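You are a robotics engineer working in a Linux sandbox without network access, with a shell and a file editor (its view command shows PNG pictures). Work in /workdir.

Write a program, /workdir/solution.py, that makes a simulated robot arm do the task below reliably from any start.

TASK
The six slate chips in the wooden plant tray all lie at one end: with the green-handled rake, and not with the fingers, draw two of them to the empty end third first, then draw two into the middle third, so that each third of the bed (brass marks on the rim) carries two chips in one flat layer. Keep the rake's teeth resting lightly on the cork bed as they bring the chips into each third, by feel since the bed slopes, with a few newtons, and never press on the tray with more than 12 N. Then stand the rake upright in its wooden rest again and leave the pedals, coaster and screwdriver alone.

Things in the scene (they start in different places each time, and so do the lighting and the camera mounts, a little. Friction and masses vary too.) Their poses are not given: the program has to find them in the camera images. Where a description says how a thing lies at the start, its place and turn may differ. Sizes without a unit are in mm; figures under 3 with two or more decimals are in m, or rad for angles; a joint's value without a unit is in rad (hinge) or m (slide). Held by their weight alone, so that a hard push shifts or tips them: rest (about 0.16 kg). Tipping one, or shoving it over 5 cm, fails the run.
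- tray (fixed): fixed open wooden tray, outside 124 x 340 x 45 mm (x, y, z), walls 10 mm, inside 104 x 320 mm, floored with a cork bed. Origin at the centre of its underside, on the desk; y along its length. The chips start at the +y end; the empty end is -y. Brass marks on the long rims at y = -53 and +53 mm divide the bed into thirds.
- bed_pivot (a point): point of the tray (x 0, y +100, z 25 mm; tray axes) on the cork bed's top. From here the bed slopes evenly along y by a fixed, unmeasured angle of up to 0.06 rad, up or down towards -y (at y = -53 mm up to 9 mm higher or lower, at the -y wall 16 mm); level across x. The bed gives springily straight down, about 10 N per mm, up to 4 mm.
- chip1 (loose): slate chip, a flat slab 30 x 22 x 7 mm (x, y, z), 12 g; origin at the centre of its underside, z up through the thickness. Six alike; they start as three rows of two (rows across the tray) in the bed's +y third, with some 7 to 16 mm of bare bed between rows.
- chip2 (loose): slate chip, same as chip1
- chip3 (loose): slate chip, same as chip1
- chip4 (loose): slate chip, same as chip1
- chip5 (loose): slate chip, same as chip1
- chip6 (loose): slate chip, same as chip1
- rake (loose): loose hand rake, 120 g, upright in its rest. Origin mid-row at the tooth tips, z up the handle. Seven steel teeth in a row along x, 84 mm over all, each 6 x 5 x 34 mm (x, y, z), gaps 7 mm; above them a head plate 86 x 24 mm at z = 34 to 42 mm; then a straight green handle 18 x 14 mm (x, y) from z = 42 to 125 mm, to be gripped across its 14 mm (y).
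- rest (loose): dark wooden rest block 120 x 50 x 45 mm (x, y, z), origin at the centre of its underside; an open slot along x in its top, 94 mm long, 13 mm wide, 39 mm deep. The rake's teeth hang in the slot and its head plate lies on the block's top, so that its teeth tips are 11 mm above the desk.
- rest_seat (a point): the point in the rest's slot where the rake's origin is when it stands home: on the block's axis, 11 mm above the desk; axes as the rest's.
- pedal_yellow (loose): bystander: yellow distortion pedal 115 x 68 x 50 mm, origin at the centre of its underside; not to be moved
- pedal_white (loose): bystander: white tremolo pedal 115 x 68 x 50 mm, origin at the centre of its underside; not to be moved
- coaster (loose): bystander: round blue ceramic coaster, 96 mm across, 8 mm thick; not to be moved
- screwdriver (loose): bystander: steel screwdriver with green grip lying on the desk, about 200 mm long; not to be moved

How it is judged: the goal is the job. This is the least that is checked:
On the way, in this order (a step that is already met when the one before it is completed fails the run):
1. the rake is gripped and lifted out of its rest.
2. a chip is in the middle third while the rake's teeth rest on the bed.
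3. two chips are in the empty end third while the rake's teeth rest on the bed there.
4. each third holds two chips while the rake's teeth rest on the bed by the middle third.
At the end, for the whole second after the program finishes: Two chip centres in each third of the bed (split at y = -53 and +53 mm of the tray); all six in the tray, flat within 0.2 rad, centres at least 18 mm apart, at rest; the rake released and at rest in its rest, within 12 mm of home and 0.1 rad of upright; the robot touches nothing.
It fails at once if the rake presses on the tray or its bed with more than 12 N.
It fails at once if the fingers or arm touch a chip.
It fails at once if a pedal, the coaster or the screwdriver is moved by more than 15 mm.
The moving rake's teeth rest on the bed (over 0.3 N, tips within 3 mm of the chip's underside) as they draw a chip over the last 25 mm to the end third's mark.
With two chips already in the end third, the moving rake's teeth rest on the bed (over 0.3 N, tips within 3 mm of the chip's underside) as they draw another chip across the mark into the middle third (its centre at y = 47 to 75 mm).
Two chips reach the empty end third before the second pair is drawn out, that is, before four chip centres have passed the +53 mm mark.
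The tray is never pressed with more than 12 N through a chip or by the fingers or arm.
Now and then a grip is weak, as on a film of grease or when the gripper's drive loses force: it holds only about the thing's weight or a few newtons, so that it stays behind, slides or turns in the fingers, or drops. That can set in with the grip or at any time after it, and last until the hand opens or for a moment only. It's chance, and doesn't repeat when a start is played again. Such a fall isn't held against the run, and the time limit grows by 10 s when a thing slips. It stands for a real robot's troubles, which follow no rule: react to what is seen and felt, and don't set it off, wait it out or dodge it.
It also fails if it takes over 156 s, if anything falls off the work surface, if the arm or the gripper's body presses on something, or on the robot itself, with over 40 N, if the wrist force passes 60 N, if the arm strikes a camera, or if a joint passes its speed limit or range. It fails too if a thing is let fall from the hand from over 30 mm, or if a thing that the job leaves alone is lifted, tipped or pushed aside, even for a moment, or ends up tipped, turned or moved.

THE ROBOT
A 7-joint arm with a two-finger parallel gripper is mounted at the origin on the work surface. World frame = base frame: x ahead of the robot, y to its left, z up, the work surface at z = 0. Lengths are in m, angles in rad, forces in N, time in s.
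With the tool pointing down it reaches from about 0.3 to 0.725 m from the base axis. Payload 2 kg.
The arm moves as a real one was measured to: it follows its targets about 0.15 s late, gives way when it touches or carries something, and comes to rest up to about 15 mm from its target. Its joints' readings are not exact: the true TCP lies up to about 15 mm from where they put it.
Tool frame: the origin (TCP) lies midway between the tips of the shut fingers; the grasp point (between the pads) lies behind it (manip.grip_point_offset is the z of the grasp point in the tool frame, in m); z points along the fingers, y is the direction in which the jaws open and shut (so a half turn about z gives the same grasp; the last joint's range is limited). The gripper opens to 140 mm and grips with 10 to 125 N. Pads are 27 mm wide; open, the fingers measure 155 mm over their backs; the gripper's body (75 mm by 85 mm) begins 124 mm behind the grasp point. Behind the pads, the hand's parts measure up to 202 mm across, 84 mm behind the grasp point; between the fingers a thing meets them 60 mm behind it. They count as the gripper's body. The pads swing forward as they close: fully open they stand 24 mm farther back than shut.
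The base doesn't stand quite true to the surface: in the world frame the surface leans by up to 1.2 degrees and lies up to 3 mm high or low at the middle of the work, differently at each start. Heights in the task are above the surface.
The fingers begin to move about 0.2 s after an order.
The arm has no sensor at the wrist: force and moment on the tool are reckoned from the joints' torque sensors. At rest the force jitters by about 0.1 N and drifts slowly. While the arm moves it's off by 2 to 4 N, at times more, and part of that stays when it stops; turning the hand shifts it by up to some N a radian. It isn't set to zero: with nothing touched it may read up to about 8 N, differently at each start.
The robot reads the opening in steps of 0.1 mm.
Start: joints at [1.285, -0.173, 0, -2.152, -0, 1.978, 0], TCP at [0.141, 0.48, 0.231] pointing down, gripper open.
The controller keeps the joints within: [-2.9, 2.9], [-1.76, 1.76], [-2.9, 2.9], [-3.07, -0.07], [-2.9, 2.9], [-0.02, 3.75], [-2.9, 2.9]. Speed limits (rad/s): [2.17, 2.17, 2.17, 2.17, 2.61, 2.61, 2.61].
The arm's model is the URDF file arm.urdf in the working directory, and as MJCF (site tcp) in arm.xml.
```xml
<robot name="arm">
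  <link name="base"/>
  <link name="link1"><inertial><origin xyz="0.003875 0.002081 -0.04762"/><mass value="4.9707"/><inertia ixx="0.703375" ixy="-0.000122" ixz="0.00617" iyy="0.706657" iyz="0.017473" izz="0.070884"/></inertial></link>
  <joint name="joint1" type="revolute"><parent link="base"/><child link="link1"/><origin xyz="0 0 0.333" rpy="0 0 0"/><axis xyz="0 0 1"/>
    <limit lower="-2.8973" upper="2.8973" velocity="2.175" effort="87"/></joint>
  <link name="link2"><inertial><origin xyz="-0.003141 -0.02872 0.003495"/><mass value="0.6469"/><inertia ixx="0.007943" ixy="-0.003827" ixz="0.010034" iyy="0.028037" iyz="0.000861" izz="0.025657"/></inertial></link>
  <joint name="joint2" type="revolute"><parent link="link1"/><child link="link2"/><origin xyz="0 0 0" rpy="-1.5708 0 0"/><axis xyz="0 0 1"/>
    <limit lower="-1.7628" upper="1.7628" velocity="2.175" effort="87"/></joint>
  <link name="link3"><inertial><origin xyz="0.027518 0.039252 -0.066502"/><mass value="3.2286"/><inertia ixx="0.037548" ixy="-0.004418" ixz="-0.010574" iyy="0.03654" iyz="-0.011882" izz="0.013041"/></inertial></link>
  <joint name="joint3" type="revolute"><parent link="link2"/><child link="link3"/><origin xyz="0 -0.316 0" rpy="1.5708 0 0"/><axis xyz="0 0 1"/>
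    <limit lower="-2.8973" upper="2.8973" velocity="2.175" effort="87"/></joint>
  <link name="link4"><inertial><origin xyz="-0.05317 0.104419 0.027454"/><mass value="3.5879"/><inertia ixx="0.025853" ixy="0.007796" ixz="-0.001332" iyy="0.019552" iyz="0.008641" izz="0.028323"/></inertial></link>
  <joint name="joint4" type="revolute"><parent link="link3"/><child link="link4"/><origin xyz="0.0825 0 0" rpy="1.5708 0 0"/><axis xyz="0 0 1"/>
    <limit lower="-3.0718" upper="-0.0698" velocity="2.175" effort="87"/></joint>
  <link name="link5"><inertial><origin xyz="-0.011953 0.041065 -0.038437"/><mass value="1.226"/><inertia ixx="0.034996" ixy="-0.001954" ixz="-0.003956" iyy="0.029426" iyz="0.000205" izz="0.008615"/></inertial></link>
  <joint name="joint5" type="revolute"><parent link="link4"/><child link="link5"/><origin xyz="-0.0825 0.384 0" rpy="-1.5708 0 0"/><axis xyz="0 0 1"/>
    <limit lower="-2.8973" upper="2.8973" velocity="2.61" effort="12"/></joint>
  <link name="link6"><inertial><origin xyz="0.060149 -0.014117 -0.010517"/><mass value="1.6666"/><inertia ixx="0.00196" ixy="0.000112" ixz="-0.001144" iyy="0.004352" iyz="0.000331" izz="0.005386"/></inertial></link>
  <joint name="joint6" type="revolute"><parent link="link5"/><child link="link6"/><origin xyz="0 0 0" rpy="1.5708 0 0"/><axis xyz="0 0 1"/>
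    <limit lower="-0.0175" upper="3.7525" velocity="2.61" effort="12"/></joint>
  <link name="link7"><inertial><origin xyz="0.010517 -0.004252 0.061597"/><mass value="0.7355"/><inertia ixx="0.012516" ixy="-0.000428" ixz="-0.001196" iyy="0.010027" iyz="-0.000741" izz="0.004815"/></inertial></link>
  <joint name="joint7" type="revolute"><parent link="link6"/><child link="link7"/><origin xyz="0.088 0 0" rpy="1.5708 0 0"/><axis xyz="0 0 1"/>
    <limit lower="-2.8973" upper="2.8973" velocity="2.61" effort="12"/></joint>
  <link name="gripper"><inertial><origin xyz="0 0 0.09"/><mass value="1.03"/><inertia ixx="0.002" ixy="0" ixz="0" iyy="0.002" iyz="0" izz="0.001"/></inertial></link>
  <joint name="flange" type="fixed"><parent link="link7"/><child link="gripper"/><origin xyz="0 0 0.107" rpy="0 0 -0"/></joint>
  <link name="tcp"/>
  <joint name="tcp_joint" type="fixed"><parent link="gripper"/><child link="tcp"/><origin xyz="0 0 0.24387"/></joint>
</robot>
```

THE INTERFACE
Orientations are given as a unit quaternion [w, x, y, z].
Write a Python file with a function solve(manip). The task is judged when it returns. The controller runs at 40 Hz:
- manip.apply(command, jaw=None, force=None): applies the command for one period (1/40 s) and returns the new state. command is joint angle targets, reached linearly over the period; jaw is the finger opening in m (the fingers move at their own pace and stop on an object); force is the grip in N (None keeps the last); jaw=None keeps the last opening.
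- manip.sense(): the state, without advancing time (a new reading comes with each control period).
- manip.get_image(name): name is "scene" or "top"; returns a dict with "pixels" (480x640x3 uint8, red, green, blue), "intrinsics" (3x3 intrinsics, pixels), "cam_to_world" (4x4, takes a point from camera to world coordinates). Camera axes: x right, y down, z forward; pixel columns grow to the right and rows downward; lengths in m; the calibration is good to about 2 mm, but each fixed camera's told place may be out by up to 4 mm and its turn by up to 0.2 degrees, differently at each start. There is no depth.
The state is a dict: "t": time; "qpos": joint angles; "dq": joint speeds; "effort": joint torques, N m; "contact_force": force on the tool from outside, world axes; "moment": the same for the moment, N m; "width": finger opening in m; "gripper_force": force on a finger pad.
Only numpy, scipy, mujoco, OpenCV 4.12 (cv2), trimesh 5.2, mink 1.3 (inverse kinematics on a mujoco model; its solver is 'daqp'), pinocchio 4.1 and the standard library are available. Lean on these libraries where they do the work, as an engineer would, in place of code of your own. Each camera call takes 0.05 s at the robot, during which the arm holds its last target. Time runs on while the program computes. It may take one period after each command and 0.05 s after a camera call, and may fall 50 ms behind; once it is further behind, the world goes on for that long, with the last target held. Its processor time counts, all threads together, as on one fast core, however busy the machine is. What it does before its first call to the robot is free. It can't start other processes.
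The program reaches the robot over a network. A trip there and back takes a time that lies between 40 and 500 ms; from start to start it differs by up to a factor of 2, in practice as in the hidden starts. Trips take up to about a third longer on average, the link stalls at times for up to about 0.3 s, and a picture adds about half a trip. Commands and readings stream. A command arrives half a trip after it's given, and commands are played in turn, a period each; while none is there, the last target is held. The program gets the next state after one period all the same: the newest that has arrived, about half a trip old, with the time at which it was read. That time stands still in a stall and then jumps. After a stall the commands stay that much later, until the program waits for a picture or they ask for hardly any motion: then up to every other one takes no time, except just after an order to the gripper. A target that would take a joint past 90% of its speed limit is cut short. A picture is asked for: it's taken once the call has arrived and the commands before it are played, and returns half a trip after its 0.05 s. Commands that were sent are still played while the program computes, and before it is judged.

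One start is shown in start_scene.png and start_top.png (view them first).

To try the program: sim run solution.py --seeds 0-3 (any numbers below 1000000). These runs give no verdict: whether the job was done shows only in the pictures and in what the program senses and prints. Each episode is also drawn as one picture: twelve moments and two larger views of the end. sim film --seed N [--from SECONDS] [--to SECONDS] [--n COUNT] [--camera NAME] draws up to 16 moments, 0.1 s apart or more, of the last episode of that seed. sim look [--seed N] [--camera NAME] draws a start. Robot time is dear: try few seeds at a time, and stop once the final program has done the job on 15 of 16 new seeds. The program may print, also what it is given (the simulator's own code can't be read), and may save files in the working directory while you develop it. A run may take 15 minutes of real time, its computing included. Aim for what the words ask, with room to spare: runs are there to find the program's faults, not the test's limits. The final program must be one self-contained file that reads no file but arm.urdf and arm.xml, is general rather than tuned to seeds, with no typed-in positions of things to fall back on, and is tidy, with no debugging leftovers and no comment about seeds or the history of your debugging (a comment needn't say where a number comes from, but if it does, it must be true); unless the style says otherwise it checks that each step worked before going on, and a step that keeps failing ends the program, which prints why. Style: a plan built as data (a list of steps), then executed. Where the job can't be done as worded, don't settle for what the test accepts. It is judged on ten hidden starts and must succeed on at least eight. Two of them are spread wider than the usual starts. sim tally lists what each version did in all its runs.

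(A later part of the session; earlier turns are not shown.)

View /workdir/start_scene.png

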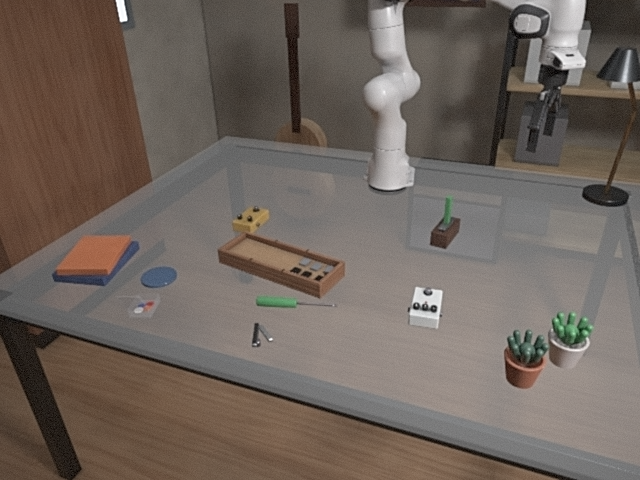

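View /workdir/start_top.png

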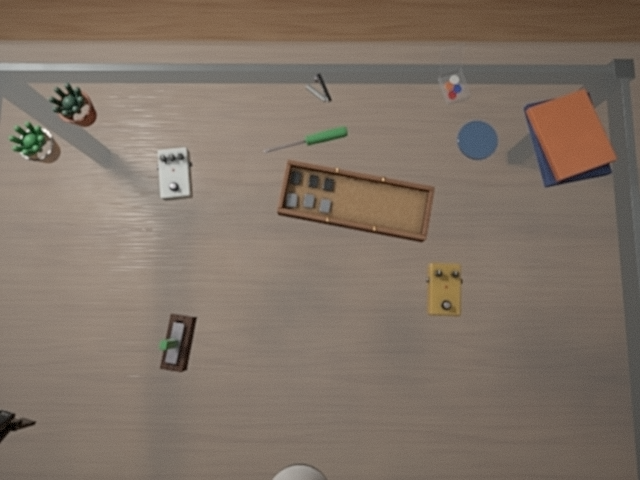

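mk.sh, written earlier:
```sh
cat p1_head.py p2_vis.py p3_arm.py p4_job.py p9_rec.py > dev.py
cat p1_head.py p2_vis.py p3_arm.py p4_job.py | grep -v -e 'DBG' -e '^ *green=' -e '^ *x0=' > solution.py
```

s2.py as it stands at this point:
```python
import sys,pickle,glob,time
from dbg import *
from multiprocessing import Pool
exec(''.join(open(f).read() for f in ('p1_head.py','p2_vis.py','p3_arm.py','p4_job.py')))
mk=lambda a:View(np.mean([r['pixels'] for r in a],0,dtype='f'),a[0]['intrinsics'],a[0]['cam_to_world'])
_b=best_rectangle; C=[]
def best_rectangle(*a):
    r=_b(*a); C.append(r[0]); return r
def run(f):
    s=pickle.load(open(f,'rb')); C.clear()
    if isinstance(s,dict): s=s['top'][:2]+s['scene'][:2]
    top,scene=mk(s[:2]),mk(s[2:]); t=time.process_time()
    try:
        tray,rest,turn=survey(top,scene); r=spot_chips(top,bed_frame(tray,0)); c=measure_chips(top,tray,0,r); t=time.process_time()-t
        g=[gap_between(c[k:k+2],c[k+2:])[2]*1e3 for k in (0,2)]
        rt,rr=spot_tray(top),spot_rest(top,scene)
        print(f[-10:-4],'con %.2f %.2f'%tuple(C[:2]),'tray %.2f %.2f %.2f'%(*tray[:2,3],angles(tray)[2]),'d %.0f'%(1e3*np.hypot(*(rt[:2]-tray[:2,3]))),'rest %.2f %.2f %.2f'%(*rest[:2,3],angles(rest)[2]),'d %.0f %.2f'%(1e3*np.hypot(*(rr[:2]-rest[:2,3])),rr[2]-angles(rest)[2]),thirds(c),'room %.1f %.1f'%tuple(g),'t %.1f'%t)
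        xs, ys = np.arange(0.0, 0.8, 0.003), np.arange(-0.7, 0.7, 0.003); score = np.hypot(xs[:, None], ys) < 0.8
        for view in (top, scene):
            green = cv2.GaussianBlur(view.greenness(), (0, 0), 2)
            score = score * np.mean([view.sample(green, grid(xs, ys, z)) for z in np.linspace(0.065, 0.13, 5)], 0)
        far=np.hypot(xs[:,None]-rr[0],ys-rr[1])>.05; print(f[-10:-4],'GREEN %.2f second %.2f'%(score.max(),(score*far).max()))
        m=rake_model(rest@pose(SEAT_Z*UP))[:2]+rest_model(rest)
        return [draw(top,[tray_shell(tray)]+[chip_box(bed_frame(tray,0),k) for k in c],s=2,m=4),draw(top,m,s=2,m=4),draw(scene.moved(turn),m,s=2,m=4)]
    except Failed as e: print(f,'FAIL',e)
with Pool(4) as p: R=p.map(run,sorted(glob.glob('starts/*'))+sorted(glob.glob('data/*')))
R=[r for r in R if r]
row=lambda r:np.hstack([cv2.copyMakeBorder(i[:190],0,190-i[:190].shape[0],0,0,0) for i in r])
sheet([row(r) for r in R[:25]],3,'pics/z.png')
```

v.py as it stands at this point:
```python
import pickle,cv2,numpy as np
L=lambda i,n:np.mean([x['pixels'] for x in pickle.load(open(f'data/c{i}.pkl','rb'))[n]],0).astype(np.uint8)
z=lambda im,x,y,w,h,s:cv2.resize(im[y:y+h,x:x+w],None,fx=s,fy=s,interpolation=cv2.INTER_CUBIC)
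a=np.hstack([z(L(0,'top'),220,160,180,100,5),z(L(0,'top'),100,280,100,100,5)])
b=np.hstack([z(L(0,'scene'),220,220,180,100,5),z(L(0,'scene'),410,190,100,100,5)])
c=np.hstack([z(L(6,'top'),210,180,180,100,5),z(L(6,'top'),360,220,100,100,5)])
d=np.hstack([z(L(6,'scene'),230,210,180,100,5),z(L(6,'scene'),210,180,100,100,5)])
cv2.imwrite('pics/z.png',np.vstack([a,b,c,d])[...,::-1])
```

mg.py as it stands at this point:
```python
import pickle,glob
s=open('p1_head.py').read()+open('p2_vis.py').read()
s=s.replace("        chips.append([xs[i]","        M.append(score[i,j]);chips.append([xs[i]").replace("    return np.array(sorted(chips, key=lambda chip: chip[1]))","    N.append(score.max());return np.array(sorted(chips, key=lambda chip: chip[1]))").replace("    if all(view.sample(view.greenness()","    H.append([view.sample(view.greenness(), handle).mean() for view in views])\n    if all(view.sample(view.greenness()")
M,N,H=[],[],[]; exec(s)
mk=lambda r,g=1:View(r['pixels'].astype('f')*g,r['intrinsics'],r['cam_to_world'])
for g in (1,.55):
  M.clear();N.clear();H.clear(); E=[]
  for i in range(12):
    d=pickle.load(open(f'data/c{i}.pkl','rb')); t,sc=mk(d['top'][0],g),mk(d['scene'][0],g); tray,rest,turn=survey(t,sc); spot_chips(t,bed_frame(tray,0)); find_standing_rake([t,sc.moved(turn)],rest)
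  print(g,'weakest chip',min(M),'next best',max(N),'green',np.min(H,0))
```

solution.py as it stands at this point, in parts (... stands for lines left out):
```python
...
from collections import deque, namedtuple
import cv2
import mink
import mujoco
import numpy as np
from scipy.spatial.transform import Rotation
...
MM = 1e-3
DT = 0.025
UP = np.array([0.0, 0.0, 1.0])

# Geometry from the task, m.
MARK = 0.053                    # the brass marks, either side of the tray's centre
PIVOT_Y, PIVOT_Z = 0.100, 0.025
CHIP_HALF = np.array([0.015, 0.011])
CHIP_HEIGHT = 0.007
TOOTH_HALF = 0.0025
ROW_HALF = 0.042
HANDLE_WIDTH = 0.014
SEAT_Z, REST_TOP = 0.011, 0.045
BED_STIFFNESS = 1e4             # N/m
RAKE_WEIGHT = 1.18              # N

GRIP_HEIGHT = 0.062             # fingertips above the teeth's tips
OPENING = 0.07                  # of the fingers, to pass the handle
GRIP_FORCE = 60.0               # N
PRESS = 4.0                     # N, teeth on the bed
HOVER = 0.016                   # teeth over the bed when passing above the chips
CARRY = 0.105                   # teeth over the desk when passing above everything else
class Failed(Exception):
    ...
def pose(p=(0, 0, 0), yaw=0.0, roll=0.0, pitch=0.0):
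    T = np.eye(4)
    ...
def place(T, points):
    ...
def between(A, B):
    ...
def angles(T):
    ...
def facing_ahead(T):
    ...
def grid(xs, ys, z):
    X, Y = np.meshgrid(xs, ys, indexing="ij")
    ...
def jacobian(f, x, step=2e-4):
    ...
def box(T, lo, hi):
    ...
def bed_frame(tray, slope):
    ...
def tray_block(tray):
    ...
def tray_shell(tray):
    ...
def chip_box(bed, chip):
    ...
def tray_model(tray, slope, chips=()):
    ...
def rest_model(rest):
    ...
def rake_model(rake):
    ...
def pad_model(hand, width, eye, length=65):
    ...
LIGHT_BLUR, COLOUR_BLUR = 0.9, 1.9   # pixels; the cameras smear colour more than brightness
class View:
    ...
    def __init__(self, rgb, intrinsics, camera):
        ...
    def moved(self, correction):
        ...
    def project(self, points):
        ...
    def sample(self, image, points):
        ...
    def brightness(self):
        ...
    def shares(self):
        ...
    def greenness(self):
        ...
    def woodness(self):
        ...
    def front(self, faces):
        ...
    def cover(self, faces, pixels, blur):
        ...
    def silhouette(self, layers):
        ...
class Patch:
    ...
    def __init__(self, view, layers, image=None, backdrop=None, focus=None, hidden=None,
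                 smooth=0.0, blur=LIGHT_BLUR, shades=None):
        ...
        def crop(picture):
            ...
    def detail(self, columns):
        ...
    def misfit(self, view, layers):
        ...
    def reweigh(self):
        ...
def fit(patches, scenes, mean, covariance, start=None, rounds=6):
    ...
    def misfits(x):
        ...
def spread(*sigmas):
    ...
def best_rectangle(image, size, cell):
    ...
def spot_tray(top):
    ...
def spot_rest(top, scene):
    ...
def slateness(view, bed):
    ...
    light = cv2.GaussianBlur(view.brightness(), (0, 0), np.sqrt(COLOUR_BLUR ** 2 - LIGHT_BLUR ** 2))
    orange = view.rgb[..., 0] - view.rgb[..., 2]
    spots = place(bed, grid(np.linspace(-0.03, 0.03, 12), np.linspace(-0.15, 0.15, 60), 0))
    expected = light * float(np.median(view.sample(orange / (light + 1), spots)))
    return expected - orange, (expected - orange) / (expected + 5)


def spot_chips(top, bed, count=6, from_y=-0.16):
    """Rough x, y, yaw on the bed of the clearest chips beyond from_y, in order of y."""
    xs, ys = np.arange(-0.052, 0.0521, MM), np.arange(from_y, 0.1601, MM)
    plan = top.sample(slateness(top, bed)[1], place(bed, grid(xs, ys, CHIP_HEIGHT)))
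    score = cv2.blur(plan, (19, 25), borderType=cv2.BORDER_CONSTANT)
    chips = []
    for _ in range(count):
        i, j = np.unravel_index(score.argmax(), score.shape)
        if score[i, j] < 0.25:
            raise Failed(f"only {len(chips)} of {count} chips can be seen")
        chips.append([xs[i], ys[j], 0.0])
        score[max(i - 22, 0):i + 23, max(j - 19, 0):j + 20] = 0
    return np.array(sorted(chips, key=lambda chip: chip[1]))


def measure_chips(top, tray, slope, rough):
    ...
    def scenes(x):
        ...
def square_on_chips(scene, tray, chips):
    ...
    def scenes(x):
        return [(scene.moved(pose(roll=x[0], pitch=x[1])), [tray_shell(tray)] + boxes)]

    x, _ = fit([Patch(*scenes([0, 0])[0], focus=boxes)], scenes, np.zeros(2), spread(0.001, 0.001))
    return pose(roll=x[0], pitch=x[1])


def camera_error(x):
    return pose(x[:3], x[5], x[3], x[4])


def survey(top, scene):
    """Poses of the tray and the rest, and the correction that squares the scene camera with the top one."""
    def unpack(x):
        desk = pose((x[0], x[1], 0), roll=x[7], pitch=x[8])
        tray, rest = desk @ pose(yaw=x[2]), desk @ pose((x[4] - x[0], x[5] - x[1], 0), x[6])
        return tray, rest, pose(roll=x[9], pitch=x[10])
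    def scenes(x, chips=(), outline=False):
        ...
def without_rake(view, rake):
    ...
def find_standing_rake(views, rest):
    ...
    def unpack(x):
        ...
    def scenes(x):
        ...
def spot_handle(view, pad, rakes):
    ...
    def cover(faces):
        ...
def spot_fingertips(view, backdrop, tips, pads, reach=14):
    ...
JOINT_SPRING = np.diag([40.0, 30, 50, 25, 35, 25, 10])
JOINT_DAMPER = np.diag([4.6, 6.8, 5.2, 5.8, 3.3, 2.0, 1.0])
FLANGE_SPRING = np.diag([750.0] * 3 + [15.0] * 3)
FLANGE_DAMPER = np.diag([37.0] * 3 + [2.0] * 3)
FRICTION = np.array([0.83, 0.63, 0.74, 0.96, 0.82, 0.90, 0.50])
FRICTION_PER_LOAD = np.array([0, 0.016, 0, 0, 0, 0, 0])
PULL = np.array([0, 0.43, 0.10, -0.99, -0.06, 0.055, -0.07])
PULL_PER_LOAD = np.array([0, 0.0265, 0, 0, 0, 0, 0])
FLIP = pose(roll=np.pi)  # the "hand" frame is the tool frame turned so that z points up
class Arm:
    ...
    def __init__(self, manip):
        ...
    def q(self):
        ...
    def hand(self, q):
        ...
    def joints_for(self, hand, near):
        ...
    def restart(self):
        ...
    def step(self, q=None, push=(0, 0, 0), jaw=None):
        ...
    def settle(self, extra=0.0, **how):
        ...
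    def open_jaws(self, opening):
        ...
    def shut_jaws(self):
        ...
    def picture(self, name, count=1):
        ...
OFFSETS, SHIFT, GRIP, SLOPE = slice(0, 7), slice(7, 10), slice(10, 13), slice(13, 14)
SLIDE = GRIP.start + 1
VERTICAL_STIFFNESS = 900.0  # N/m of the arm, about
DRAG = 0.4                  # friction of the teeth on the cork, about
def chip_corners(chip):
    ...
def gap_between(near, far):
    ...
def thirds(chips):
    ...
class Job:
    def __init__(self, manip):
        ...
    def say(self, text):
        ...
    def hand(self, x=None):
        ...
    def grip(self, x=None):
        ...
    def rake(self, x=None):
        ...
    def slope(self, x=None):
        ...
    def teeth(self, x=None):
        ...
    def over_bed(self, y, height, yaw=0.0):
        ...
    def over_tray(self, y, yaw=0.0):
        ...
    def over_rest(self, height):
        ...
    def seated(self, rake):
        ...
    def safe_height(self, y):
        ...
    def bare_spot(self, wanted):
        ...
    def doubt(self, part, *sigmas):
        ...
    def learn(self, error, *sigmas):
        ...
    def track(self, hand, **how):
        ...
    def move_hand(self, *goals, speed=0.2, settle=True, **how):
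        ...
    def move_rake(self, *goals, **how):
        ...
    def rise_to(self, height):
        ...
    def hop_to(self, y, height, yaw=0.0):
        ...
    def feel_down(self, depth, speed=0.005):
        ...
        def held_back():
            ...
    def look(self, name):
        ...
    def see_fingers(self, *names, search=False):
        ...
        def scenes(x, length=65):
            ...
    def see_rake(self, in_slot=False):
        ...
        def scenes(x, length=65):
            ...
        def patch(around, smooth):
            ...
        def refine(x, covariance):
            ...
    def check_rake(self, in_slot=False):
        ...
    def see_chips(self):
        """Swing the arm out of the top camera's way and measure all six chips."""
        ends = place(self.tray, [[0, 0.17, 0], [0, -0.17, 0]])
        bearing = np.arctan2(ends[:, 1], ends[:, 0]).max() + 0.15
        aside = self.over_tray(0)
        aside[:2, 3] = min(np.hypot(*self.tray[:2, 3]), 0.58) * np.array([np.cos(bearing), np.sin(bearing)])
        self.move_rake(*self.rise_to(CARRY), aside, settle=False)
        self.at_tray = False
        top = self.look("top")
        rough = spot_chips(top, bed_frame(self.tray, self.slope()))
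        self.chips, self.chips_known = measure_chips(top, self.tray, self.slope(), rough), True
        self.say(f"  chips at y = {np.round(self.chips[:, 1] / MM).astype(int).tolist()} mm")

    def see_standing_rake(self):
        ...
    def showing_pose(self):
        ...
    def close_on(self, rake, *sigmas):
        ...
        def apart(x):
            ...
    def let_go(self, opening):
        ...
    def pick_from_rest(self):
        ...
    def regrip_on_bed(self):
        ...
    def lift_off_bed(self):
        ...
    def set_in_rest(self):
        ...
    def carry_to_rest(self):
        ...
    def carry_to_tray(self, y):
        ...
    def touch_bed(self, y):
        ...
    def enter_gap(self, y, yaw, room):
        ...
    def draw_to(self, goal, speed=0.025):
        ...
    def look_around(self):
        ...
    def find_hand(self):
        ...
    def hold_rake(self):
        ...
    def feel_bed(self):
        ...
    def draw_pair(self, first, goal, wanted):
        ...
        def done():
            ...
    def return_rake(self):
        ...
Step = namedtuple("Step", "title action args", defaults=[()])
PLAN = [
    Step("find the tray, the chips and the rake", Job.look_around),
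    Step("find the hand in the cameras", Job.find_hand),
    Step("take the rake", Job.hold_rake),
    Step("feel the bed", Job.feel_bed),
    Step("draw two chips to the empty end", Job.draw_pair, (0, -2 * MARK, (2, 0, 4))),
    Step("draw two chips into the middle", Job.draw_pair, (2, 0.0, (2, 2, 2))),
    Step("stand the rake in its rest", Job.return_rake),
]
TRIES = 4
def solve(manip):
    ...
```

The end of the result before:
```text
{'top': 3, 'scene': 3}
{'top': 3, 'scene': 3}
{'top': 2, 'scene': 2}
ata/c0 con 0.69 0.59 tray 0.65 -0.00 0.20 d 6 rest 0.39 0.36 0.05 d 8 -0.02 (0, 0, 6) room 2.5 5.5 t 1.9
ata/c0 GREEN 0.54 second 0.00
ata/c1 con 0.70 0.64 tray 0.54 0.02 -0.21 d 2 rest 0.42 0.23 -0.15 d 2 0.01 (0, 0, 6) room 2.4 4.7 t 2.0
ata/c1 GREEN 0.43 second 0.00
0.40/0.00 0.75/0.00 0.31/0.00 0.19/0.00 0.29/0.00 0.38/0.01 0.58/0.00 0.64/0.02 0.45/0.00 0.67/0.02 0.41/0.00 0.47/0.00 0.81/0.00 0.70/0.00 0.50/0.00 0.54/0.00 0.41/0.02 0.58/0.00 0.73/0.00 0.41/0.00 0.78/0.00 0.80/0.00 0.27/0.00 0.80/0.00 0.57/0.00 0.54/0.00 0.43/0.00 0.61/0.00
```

```bash
cd /workdir && python - <<'E'
s=open('/workdir/s2.py').read()
s=s.replace("        m=rake_model","""        vs=[mk(s[:1]),mk(s[2:3]).moved(turn)]; fs=find_standing_rake(vs,rest)
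        hd=place(rest@pose(SEAT_Z*UP),np.linspace(0.06, 0.12, 8)[None, :, None] * UP)
        T=between(rest@pose(SEAT_Z*UP),fs[1]) if fs else np.eye(4)*9
        print(f[-10:-4],'STAND',*['%.2f'%v.sample(v.greenness(),hd).mean() for v in vs],(T[:3,3]*1e3).round(1),'%.3f'%np.arccos(min(T[2,2],1)))
        m=rake_model""")
open('/workdir/s2.py','w').write(s)
E
python s2.py > o.txt; grep STAND o.txt
```

```text
4169a2 STAND 1.00 0.99 [-2.7  0.5 -1.6] 0.037
4ccffa STAND 0.74 0.93 [ 0.6  0.6 -2.3] 0.011
6a911d STAND 1.00 0.99 [-0.2 -1.  -1.6] 0.011
96ea07 STAND 1.00 1.00 [-0.1 -1.9 -2.2] 0.009
9cd8a8 STAND 0.60 0.96 [ 1.2 -0.5 -0.9] 0.005
a864cc STAND 1.00 0.99 [ 0.7  0.2 -1.6] 0.006
fb612b STAND 0.90 0.98 [ 1.5  5.5 -1.6] 0.050
ata/c0 STAND 0.88 0.97 [ 2.1 -3.8  2.2] 0.034
ata/c1 STAND 0.95 0.84 [ 0.3  1.3 -3.2] 0.021
7b7a6f STAND 0.90 0.99 [-0.   3.3 -2.3] 0.035
80d9ea STAND 1.00 0.96 [ 1.3 -0.4 -2.5] 0.014
870237 STAND 0.89 0.67 [-0.9  1.  -1.3] 0.020
b6c5ab STAND 1.00 0.99 [ 0.9  0.5 -2.4] 0.011
bbaf14 STAND 1.00 0.99 [-0.5 -1.1 -2.2] 0.010
d07dc2 STAND 0.71 0.99 [ 2.4  0.5 -2.7] 0.025
ata/c6 STAND 0.93 0.89 [ 1.8 -1.4 -2.3] 0.019
ata/c7 STAND 0.96 0.97 [ 1.5 -0.5 -2.2] 0.016
ata/c8 STAND 0.88 0.85 [-0.5 -0.1 -0.8] 0.017
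17ce7b STAND 0.91 0.98 [-0.1  0.3 -1.5] 0.007
24c910 STAND 0.95 0.98 [ 2.6 -3.3 -0.2] 0.028
376bee STAND 1.00 0.95 [-0.1  0.1 -2. ] 0.017
d45259 STAND 0.69 0.52 [ 0.4  0.1 -1.6] 0.015
d46423 STAND 0.74 0.70 [ 1.6 -0.5 -1.4] 0.008
d83447 STAND 0.89 0.89 [-2.  -0.2  0.3] 0.035
ata/c3 STAND 0.84 0.99 [ 2.5  1.8 -3.8] 0.051
ata/c4 STAND 0.74 0.92 [ 1.5  1.1 -3.4] 0.047
ata/c5 STAND 0.91 0.99 [-0.8 -1.1 -0.4] 0.012
ata/c9 STAND 0.90 0.97 [ 0.7  0.9 -2.8] 0.025
37ffc1 STAND 0.99 0.97 [-0.9 -0.7 -1.2] 0.004
3ab710 STAND 0.69 0.99 [ 0.4  0.3 -1.3] 0.012
40260e STAND 0.83 0.99 [ 1.  -3.  -2.8] 0.042
dabdfc STAND 0.41 0.95 [ 1.1  0.6 -2.2] 0.018
dbc2cc STAND 0.96 0.96 [-0.2 -0.  -1.6] 0.013
f6d975 STAND 0.72 0.86 [ 3.1  2.2 -4.7] 0.054
ta/c10 STAND 0.64 0.71 [-0.7  1.  -1. ] 0.008
ta/c11 STAND 0.99 0.98 [ 1.5 -0.8 -2.9] 0.026
ata/c2 STAND 0.86 0.92 [ 0.6  0.5 -1.9] 0.010
```

```bash
cd /workdir && sh mk.sh && sim run solution.py --seeds 101,104,105,106,107 2>&1 | cut -c1-200 | grep -v -e 'find the' -e 'draw two' -e 'stand the'
```

```text
seed 101: ran (108.29 s, 3.03 s of it while the program computed)
  peaks (forces smoothed over 0.04 s; joint_speed as a share of its limit): {'wrist_N': 7.53, 'joint_speed': 0.35}
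  printed:
       8.7 s  take the rake
      18.2 s  feel the bed
      36.4 s    the bed slopes by -0.012 rad
      57.8 s    drawn with 3.9 N on the bed
      64.3 s    chips at y = [-108, -108, 105, 105, 142, 144] mm
      82.8 s    drawn with 4.2 N on the bed
      89.0 s    chips at y = [-108, -108, -2, -1, 142, 143] mm
     106.6 s    the rake stands 2 mm from home and 0.01 rad from upright
     106.6 s  done
seed 104: ran (101.12 s, 3.16 s of it while the program computed)
  peaks (forces smoothed over 0.04 s; joint_speed as a share of its limit): {'wrist_N': 7.02, 'joint_speed': 0.56}
  printed:
       8.6 s  take the rake
      16.9 s  feel the bed
      34.2 s    the bed slopes by -0.009 rad
      53.5 s    drawn with 4.1 N on the bed
      59.4 s    chips at y = [-106, -106, 103, 106, 141, 143] mm
      75.7 s    drawn with 4.2 N on the bed
      81.1 s    chips at y = [-106, -106, -1, 0, 141, 143] mm
      99.5 s    the rake stands 3 mm from home and 0.03 rad from upright
      99.5 s  done
seed 105: ran (94.46 s, 3.61 s of it while the program computed)
  peaks (forces smoothed over 0.04 s; joint_speed as a share of its limit): {'wrist_N': 5.0, 'joint_speed': 0.37}
  printed:
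       6.9 s  take the rake
      14.9 s  feel the bed
      30.8 s    the bed slopes by +0.002 rad
      50.1 s    drawn with 4.0 N on the bed
      56.0 s    chips at y = [-104, -103, 103, 104, 142, 142] mm
      72.5 s    drawn with 4.0 N on the bed
      78.0 s    chips at y = [-103, -103, 1, 2, 142, 142] mm
      92.8 s    the rake stands 1 mm from home and 0.01 rad from upright
      92.8 s  done
seed 106: ran (108.45 s, 3.06 s of it while the program computed)
  peaks (forces smoothed over 0.04 s; joint_speed as a share of its limit): {'wrist_N': 7.47, 'joint_speed': 0.35}
  printed:
       8.6 s  take the rake
      18.1 s  feel the bed
      37.2 s    the bed slopes by +0.069 rad
      58.5 s    drawn with 3.9 N on the bed
      65.1 s    chips at y = [-106, -105, 104, 105, 143, 145] mm
      83.5 s    drawn with 4.2 N on the bed
      89.7 s    chips at y = [-106, -105, 0, 1, 143, 145] mm
     106.8 s    the rake stands 6 mm from home and 0.01 rad from upright
     106.8 s  done
seed 107: ran (102.62 s, 2.94 s of it while the program computed)
  peaks (forces smoothed over 0.04 s; joint_speed as a share of its limit): {'wrist_N': 6.52, 'joint_speed': 0.31}
  printed:
       7.8 s  take the rake
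      16.8 s  feel the bed
      34.1 s    the bed slopes by +0.009 rad
      54.7 s    drawn with 4.0 N on the bed
      61.4 s    chips at y = [-105, -104, 102, 105, 141, 141] mm
      78.4 s    drawn with 4.1 N on the bed
      84.2 s    chips at y = [-105, -104, 1, 3, 141, 141] mm
     100.9 s    the rake stands 3 mm from home and 0.06 rad from upright
     100.9 s  done
seed 101 drawn, picture: /workdir/pics/film_71_101.png
seed 104 drawn, picture: /workdir/pics/film_71_104.png
seed 105 drawn, picture: /workdir/pics/film_71_105.png
seed 106 drawn, picture: /workdir/pics/film_71_106.png
seed 107 drawn, picture: /workdir/pics/film_71_107.png
5 run
```

View /workdir/pics/film_71_107.png

```bash
cd /workdir && sim run solution.py --seeds 108-113 2>&1 | cut -c1-200 | grep -v -e 'find the' -e 'draw two' -e 'stand the'
```

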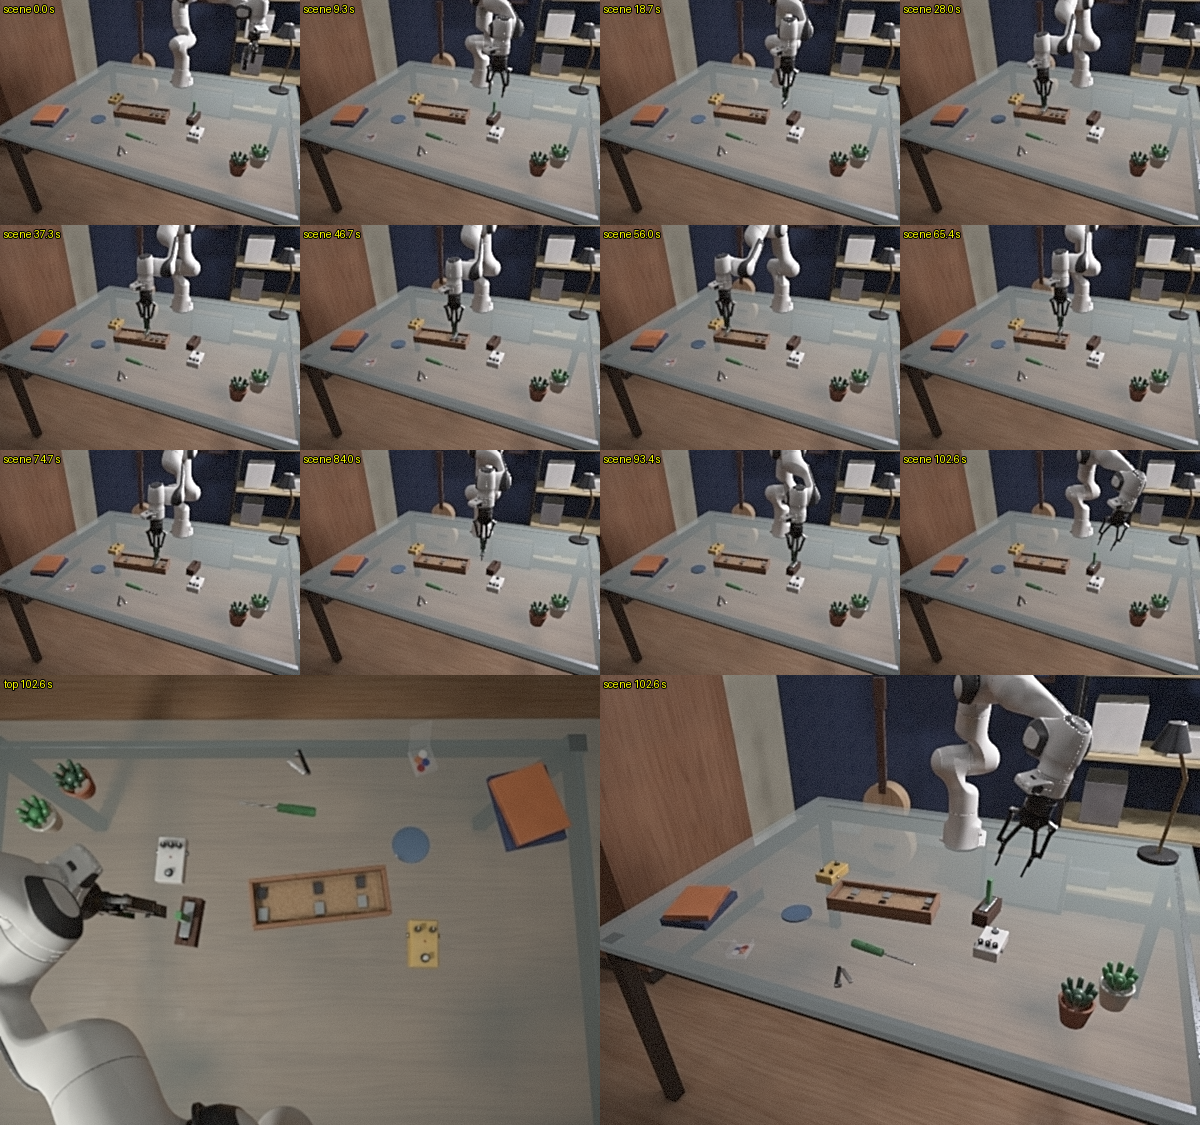

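```text
seed 108: ran (105.91 s, 2.98 s of it while the program computed)
  peaks (forces smoothed over 0.04 s; joint_speed as a share of its limit): {'wrist_N': 6.33, 'joint_speed': 0.35}
  printed:
       7.2 s  take the rake
      15.4 s    failed: the grip is weak or has slipped (by 24 mm)
      24.7 s  feel the bed
      40.8 s    the bed slopes by -0.012 rad
      60.3 s    drawn with 4.1 N on the bed
      66.3 s    chips at y = [-108, -107, 105, 106, 142, 142] mm
      82.9 s    drawn with 4.0 N on the bed
      88.4 s    chips at y = [-107, -107, -1, -1, 142, 143] mm
     104.3 s    the rake stands 1 mm from home and 0.01 rad from upright
     104.3 s  done
seed 109: ran (104.87 s, 2.89 s of it while the program computed)
  peaks (forces smoothed over 0.04 s; joint_speed as a share of its limit): {'wrist_N': 5.16, 'joint_speed': 0.61}
  printed:
       7.6 s  take the rake
      15.1 s    failed: the grip is weak or has slipped (by 22 mm)
      24.0 s  feel the bed
      40.5 s    the bed slopes by +0.023 rad
      59.4 s    drawn with 3.9 N on the bed
      64.9 s    chips at y = [-104, -104, 104, 105, 141, 144] mm
      80.8 s    drawn with 3.9 N on the bed
      85.8 s    chips at y = [-104, -104, 1, 1, 141, 145] mm
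     103.3 s    the rake stands 2 mm from home and 0.02 rad from upright
     103.3 s  done
seed 110: ran (94.17 s, 2.92 s of it while the program computed)
  peaks (forces smoothed over 0.04 s; joint_speed as a share of its limit): {'wrist_N': 4.93, 'joint_speed': 0.34}
  printed:
       6.8 s  take the rake
      14.7 s  feel the bed
      30.5 s    the bed slopes by -0.011 rad
      49.8 s    drawn with 4.0 N on the bed
      55.6 s    chips at y = [-108, -107, 104, 106, 140, 142] mm
      71.6 s    drawn with 4.2 N on the bed
      77.0 s    chips at y = [-108, -107, -1, -1, 140, 142] mm
      92.5 s    the rake stands 2 mm from home and 0.00 rad from upright
      92.5 s  done
seed 111: ran (107.24 s, 3.09 s of it while the program computed)
  peaks (forces smoothed over 0.04 s; joint_speed as a share of its limit): {'wrist_N': 7.38, 'joint_speed': 0.51}
  printed:
       9.4 s  take the rake
      17.9 s  feel the bed
      36.7 s    the bed slopes by +0.049 rad
      57.1 s    drawn with 4.0 N on the bed
      63.3 s    chips at y = [-104, -104, 104, 107, 142, 143] mm
      80.8 s    drawn with 4.0 N on the bed
      86.4 s    chips at y = [-104, -104, 1, 1, 142, 143] mm
     105.5 s    the rake stands 0 mm from home and 0.02 rad from upright
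     105.5 s  done
seed 112: ran (97.74 s, 3.36 s of it while the program computed)
  peaks (forces smoothed over 0.04 s; joint_speed as a share of its limit): {'wrist_N': 6.09, 'joint_speed': 0.52}
  printed:
       8.3 s  take the rake
      16.2 s  feel the bed
      31.8 s    the bed slopes by -0.041 rad
      51.2 s    drawn with 4.0 N on the bed
      57.0 s    chips at y = [-106, -105, 106, 106, 140, 142] mm
      72.9 s    drawn with 4.1 N on the bed
      78.3 s    chips at y = [-106, -105, 0, 1, 140, 142] mm
      96.1 s    the rake stands 2 mm from home and 0.01 rad from upright
      96.1 s  done
seed 113: ran (105.86 s, 2.93 s of it while the program computed)
  peaks (forces smoothed over 0.04 s; joint_speed as a share of its limit): {'wrist_N': 7.34, 'joint_speed': 0.33}
  printed:
       8.4 s  take the rake
      17.6 s  feel the bed
      35.6 s    the bed slopes by +0.009 rad
      56.9 s    drawn with 4.1 N on the bed
      63.4 s    chips at y = [-107, -106, 102, 103, 141, 141] mm
      81.0 s    drawn with 4.2 N on the bed
      86.9 s    chips at y = [-107, -106, 0, 0, 141, 141] mm
     104.2 s    the rake stands 3 mm from home and 0.03 rad from upright
     104.2 s  done
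seed 108 drawn, picture: /workdir/pics/film_77_108.png
seed 109 drawn, picture: /workdir/pics/film_77_109.png
seed 110 drawn, picture: /workdir/pics/film_77_110.png
seed 111 drawn, picture: /workdir/pics/film_77_111.png
seed 112 drawn, picture: /workdir/pics/film_77_112.png
seed 113 drawn, picture: /workdir/pics/film_77_113.png
6 run
```

```bash
cd /workdir && sim run solution.py --seeds 114-119 2>&1 | cut -c1-200 | grep -v -e 'find the' -e 'draw two' -e 'stand the'; sim tally | tail -30
```

```text
seed 114: ran (107.79 s, 3.53 s of it while the program computed)
  peaks (forces smoothed over 0.04 s; joint_speed as a share of its limit): {'wrist_N': 8.24, 'joint_speed': 0.33}
  printed:
       8.6 s  take the rake
      17.7 s  feel the bed
      36.3 s    the bed slopes by +0.026 rad
      57.7 s    drawn with 4.0 N on the bed
      64.3 s    chips at y = [-106, -106, 104, 107, 141, 142] mm
      82.5 s    drawn with 4.2 N on the bed
      88.8 s    chips at y = [-106, -106, 0, 1, 141, 142] mm
     106.1 s    the rake stands 6 mm from home and 0.01 rad from upright
     106.1 s  done
seed 115: ran (103.02 s, 3.12 s of it while the program computed)
  peaks (forces smoothed over 0.04 s; joint_speed as a share of its limit): {'wrist_N': 6.82, 'joint_speed': 0.5}
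  printed:
       9.1 s  take the rake
      17.7 s  feel the bed
      34.2 s    the bed slopes by -0.041 rad
      54.1 s    drawn with 4.0 N on the bed
      60.3 s    chips at y = [-105, -104, 104, 106, 141, 142] mm
      76.8 s    drawn with 4.1 N on the bed
      82.4 s    chips at y = [-105, -104, 1, 2, 141, 142] mm
     101.4 s    the rake stands 3 mm from home and 0.01 rad from upright
     101.4 s  done
seed 116: ran (91.21 s, 3.43 s of it while the program computed)
  peaks (forces smoothed over 0.04 s; joint_speed as a share of its limit): {'wrist_N': 4.36, 'joint_speed': 0.41}
  printed:
       6.4 s  take the rake
      13.7 s  feel the bed
      29.6 s    the bed slopes by +0.009 rad
      48.2 s    drawn with 3.7 N on the bed
      54.1 s    chips at y = [-106, -105, 102, 104, 142, 142] mm
      69.5 s    drawn with 3.6 N on the bed
      74.8 s    chips at y = [-106, -105, -1, 0, 142, 142] mm
      89.6 s    the rake stands 1 mm from home and 0.02 rad from upright
      89.6 s  done
seed 117: ran (112.17 s, 3.76 s of it while the program computed)
  peaks (forces smoothed over 0.04 s; joint_speed as a share of its limit): {'wrist_N': 7.45, 'joint_speed': 0.54}
  printed:
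      10.0 s  take the rake
      19.3 s  feel the bed
      37.5 s    the bed slopes by +0.012 rad
      59.1 s    drawn with 4.0 N on the bed
      66.0 s    chips at y = [-105, -105, 105, 106, 142, 143] mm
      84.8 s    drawn with 4.1 N on the bed
      91.0 s    chips at y = [-105, -105, 2, 2, 142, 143] mm
     110.4 s    the rake stands 1 mm from home and 0.01 rad from upright
     110.4 s  done
seed 118: ran (103.92 s, 3.12 s of it while the program computed)
  peaks (forces smoothed over 0.04 s; joint_speed as a share of its limit): {'wrist_N': 6.88, 'joint_speed': 0.56}
  printed:
       8.6 s  take the rake
      17.1 s  feel the bed
      34.7 s    the bed slopes by +0.016 rad
      54.9 s    drawn with 3.9 N on the bed
      61.2 s    chips at y = [-108, -108, 105, 106, 142, 143] mm
      78.2 s    drawn with 4.4 N on the bed
      83.8 s    chips at y = [-108, -108, -2, -1, 142, 143] mm
     102.2 s    the rake stands 1 mm from home and 0.01 rad from upright
     102.2 s  done
seed 119: ran (107.91 s, 2.88 s of it while the program computed)
  peaks (forces smoothed over 0.04 s; joint_speed as a share of its limit): {'wrist_N': 8.11, 'joint_speed': 0.36}
  printed:
       8.7 s  take the rake
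      17.9 s  feel the bed
      36.6 s    the bed slopes by +0.037 rad
      57.9 s    drawn with 4.1 N on the bed
      64.5 s    chips at y = [-104, -104, 103, 105, 142, 143] mm
      82.7 s    drawn with 4.2 N on the bed
      88.8 s    chips at y = [-104, -104, 2, 2, 142, 143] mm
     106.2 s    the rake stands 1 mm from home and 0.01 rad from upright
     106.2 s  done
seed 114 drawn, picture: /workdir/pics/film_83_114.png
seed 115 drawn, picture: /workdir/pics/film_83_115.png
seed 116 drawn, picture: /workdir/pics/film_83_116.png
seed 117 drawn, picture: /workdir/pics/film_83_117.png
seed 118 drawn, picture: /workdir/pics/film_83_118.png
seed 119 drawn, picture: /workdir/pics/film_83_119.png
6 run
versions 1-7: 21 runs
version 8, dev.py: 3 runs, on seeds 0,6,11; peak wrist force 7 N, highest fall 1 mm, largest shift of a thing to be left alone 0 mm
version 9, dev.py: 6 runs, on seeds 0,4-5,7-9; peak wrist force 7 N, highest fall 0 mm, largest shift of a thing to be left alone 0 mm
version 10, i1.py: 1 runs, on seeds 20; peak wrist force 7 N, highest fall 6 mm, largest shift of a thing to be left alone 0 mm
version 11, i2.py: 1 runs, on seeds 21; peak wrist force 8 N, highest fall 2 mm, largest shift of a thing to be left alone 0 mm
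version 12, i2.py: 1 runs, on seeds 22; peak wrist force 4 N, highest fall 6 mm, largest shift of a thing to be left alone 0 mm
version 13, i3.py: 1 runs, on seeds 23; peak wrist force 5 N, highest fall 14 mm, largest shift of a thing to be left alone 0 mm
version 14, i2.py: 1 runs, on seeds 22; peak wrist force 9 N, highest fall 0 mm, largest shift of a thing to be left alone 0 mm
version 15, i3.py: 1 runs, on seeds 24; peak wrist force 5 N, highest fall 0 mm, largest shift of a thing to be left alone 0 mm
version 16, i4.py: 1 runs, on seeds 25; peak wrist force 4 N, highest fall 37 mm, largest shift of a thing to be left alone 0 mm
version 17, solution.py: 4 runs, on seeds 100-103; peak wrist force 8 N, highest fall 0 mm, largest shift of a thing to be left alone 0 mm
version 18, grab.py: 25 runs, on seeds 101,200-223; peak wrist force 0 N, highest fall 0 mm, largest shift of a thing to be left alone 0 mm
version 19, solution.py as it stands: 17 runs, on seeds 101,104-119; peak wrist force 8 N, highest fall 0 mm, largest shift of a thing to be left alone 0 mm
```

```bash
cd /workdir && python - <<'E'
import cv2,glob,numpy as np,re,ast,collections
ims=[]
for s in range(104,120):
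    f=[g for g in glob.glob(f'pics/film_*_{s}.png')][0]; im=cv2.imread(f)[675:]
    a=np.hstack([im[110:330,90:530],im[150:370,750:1110]]); cv2.putText(a,str(s),(4,18),0,.6,(0,255,255),2); ims.append(a)
cv2.imwrite('pics/z.png',np.vstack([np.hstack(ims[i:i+2]) for i in range(0,16,2)]))
src=open('solution.py').read(); c=collections.Counter(re.findall(r'[A-Za-z_]\w*',src)); t=ast.parse(src)
names={n.id for n in ast.walk(t) if isinstance(n,ast.Name)}|{n.name for n in ast.walk(t) if isinstance(n,(ast.FunctionDef,ast.ClassDef))}|{n.attr for n in ast.walk(t) if isinstance(n,ast.Attribute) and isinstance(n.ctx,ast.Store)}
print([n for n in names if c[n]==1 and n not in dir(__builtins__)])
E
grep -n -e 'from_y' -e 'spot_chips(' -e DBG -i -e seed solution.py; wc -l solution.py; sim tally | head -5
```

View /workdir/pics/z.png

```text
['ROW_HALF', 'camera_error']
353:def spot_chips(top, bed, count=6, from_y=-0.16):
354:    """Rough x, y, yaw on the bed of the clearest chips beyond from_y, in order of y."""
355:    xs, ys = np.arange(-0.052, 0.0521, MM), np.arange(from_y, 0.1601, MM)
873:        rough = spot_chips(top, bed_frame(self.tray, self.slope()))
1090:        self.chips = measure_chips(top, self.tray, 0, spot_chips(top, bed_frame(self.tray, 0)))
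1185 solution.py
versions 1-7: 21 runs
version 8, dev.py: 3 runs, on seeds 0,6,11; peak wrist force 7 N, highest fall 1 mm, largest shift of a thing to be left alone 0 mm
version 9, dev.py: 6 runs, on seeds 0,4-5,7-9; peak wrist force 7 N, highest fall 0 mm, largest shift of a thing to be left alone 0 mm
version 10, i1.py: 1 runs, on seeds 20; peak wrist force 7 N, highest fall 6 mm, largest shift of a thing to be left alone 0 mm
version 11, i2.py: 1 runs, on seeds 21; peak wrist force 8 N, highest fall 2 mm, largest shift of a thing to be left alone 0 mm
```

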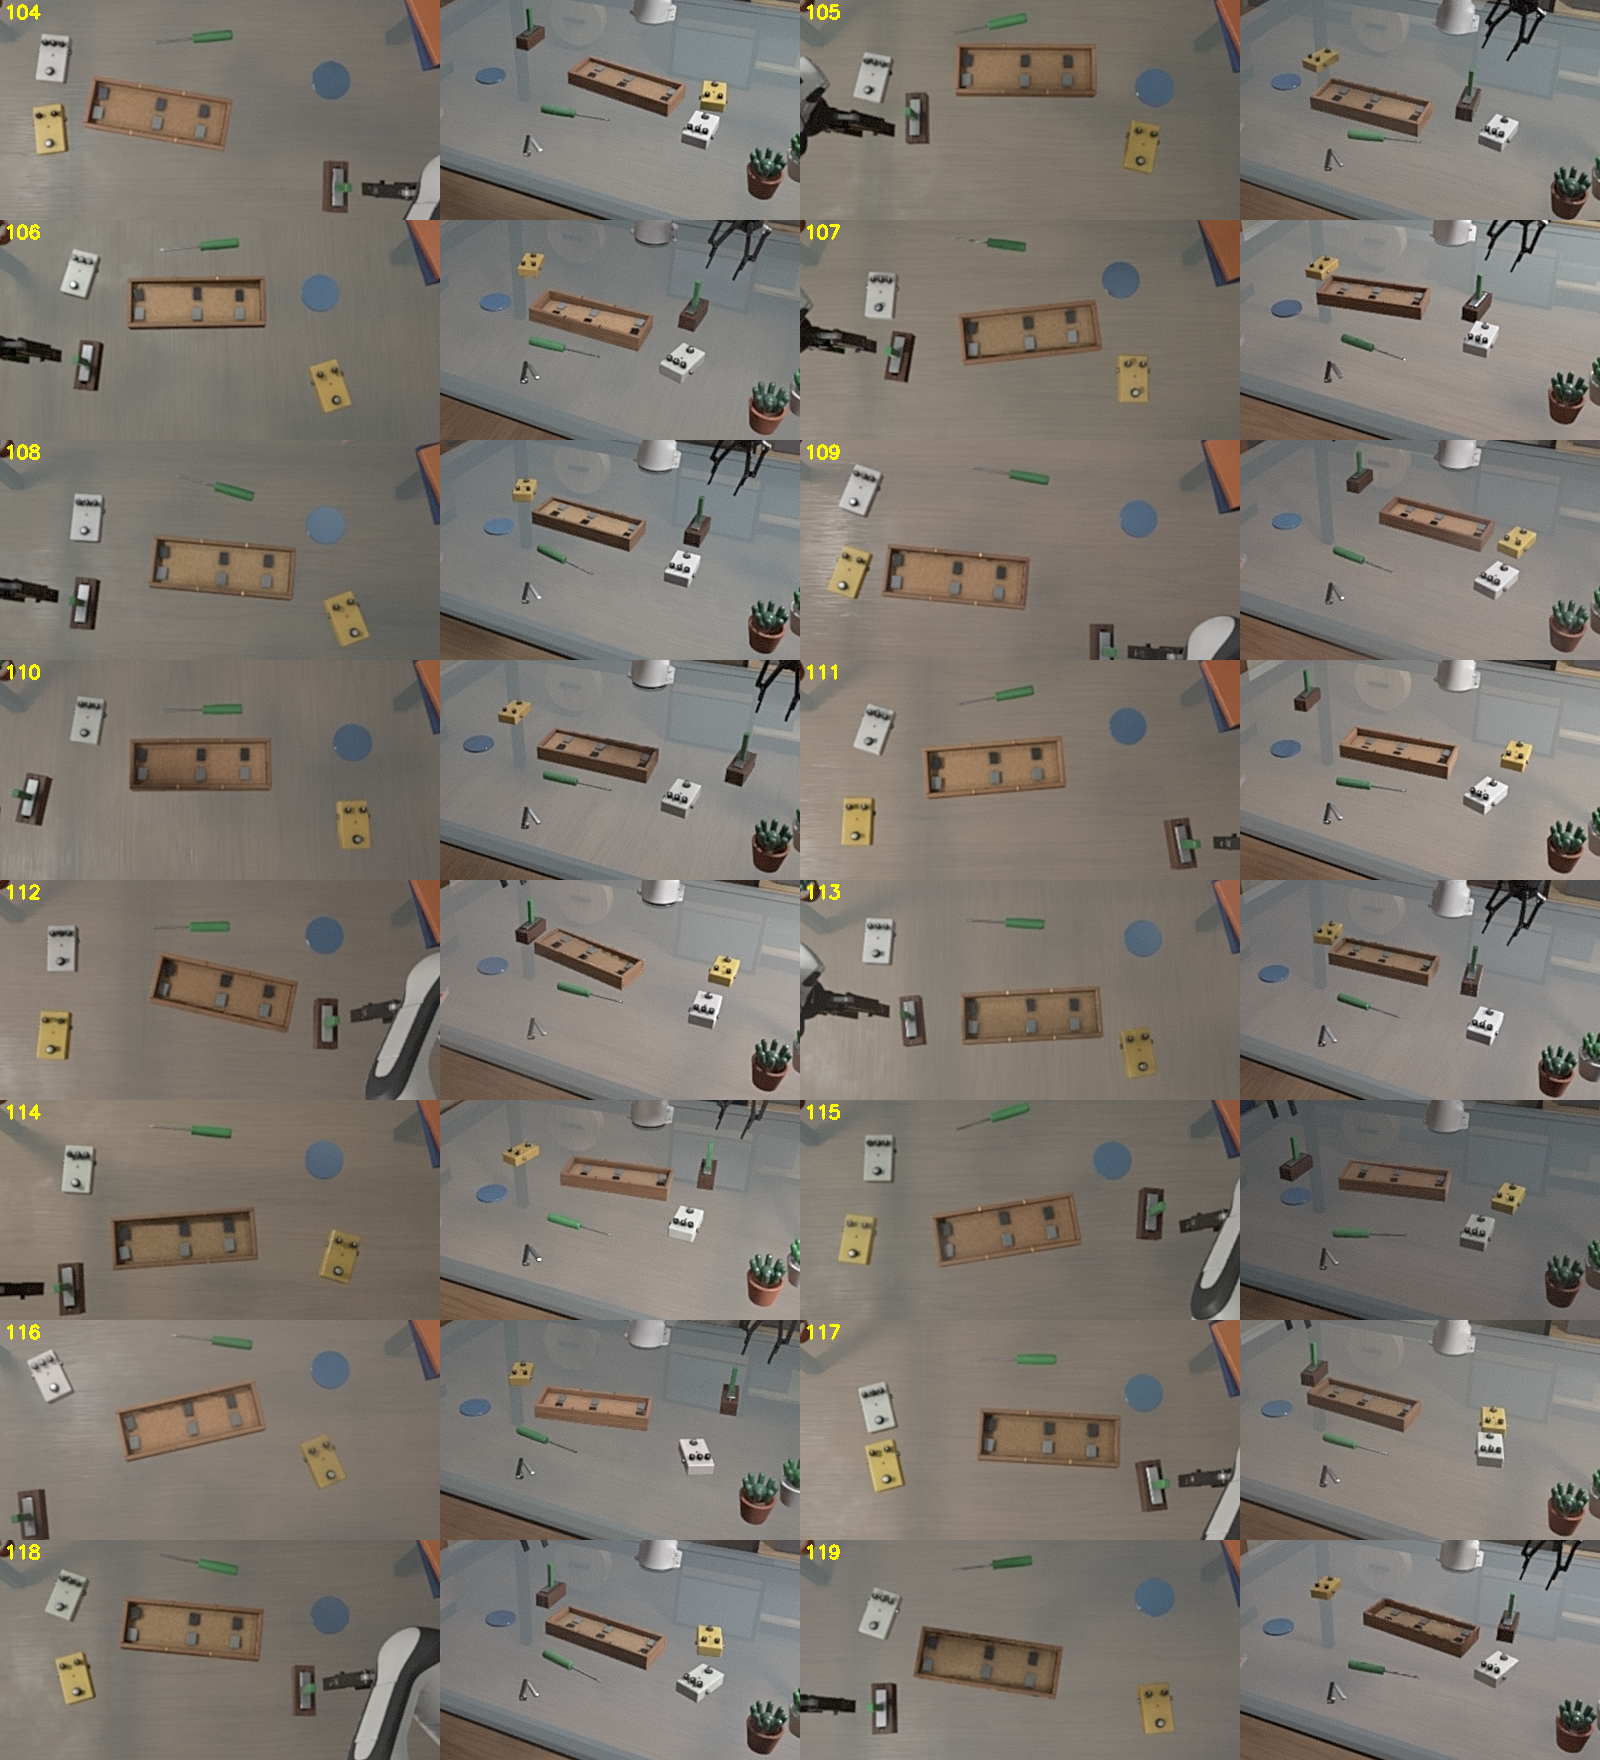

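```bash
cd /workdir && cp solution.py prev.txt && python - <<'E'
s=open('p1_head.py').read().replace('ROW_HALF = 0.042\n',''); open('p1_head.py','w').write(s)
s=open('p2_vis.py').read()
s=s.replace('def camera_error(x):\n    return pose(x[:3], x[5], x[3], x[4])\n\n\n','')
s=s.replace('count=6, from_y=-0.16)','count=6)').replace('clearest chips beyond from_y,','clearest chips,').replace('np.arange(from_y,','np.arange(-0.16,')
open('p2_vis.py','w').write(s)
E
sh mk.sh; diff prev.txt solution.py; sim run solution.py --seeds 120 | cut -c1-160; sim tally | tail -1
```

```text
29d28
< ROW_HALF = 0.042
353,355c352,354
< def spot_chips(top, bed, count=6, from_y=-0.16):
<     """Rough x, y, yaw on the bed of the clearest chips beyond from_y, in order of y."""
<     xs, ys = np.arange(-0.052, 0.0521, MM), np.arange(from_y, 0.1601, MM)
---
> def spot_chips(top, bed, count=6):
>     """Rough x, y, yaw on the bed of the clearest chips, in order of y."""
>     xs, ys = np.arange(-0.052, 0.0521, MM), np.arange(-0.16, 0.1601, MM)
390,393d388
< 
< 
< def camera_error(x):
<     return pose(x[:3], x[5], x[3], x[4])
seed 120: ran (108.97 s, 2.97 s of it while the program computed)
  peaks (forces smoothed over 0.04 s; joint_speed as a share of its limit): {'wrist_N': 7.69, 'joint_speed': 0.3}
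  printed:
       0.0 s  find the tray, the chips and the rake
       3.0 s  find the hand in the cameras
       8.3 s  take the rake
      17.5 s  feel the bed
      36.9 s    the bed slopes by +0.033 rad
      36.9 s  draw two chips to the empty end
      58.2 s    drawn with 3.9 N on the bed
      64.9 s    chips at y = [-106, -106, 103, 104, 140, 141] mm
      64.9 s  draw two chips into the middle
      83.1 s    drawn with 4.2 N on the bed
      89.2 s    chips at y = [-106, -105, 1, 1, 140, 141] mm
      89.2 s  stand the rake in its rest
     107.2 s    the rake stands 3 mm from home and 0.02 rad from upright
     107.2 s  done
seed 120 drawn, picture: /workdir/pics/film_84_120.png
1 run
version 20, solution.py as it stands: 1 runs, on seeds 120; peak wrist force 8 N, highest fall 0 mm, largest shift of a thing to be left alone 0 mm
```

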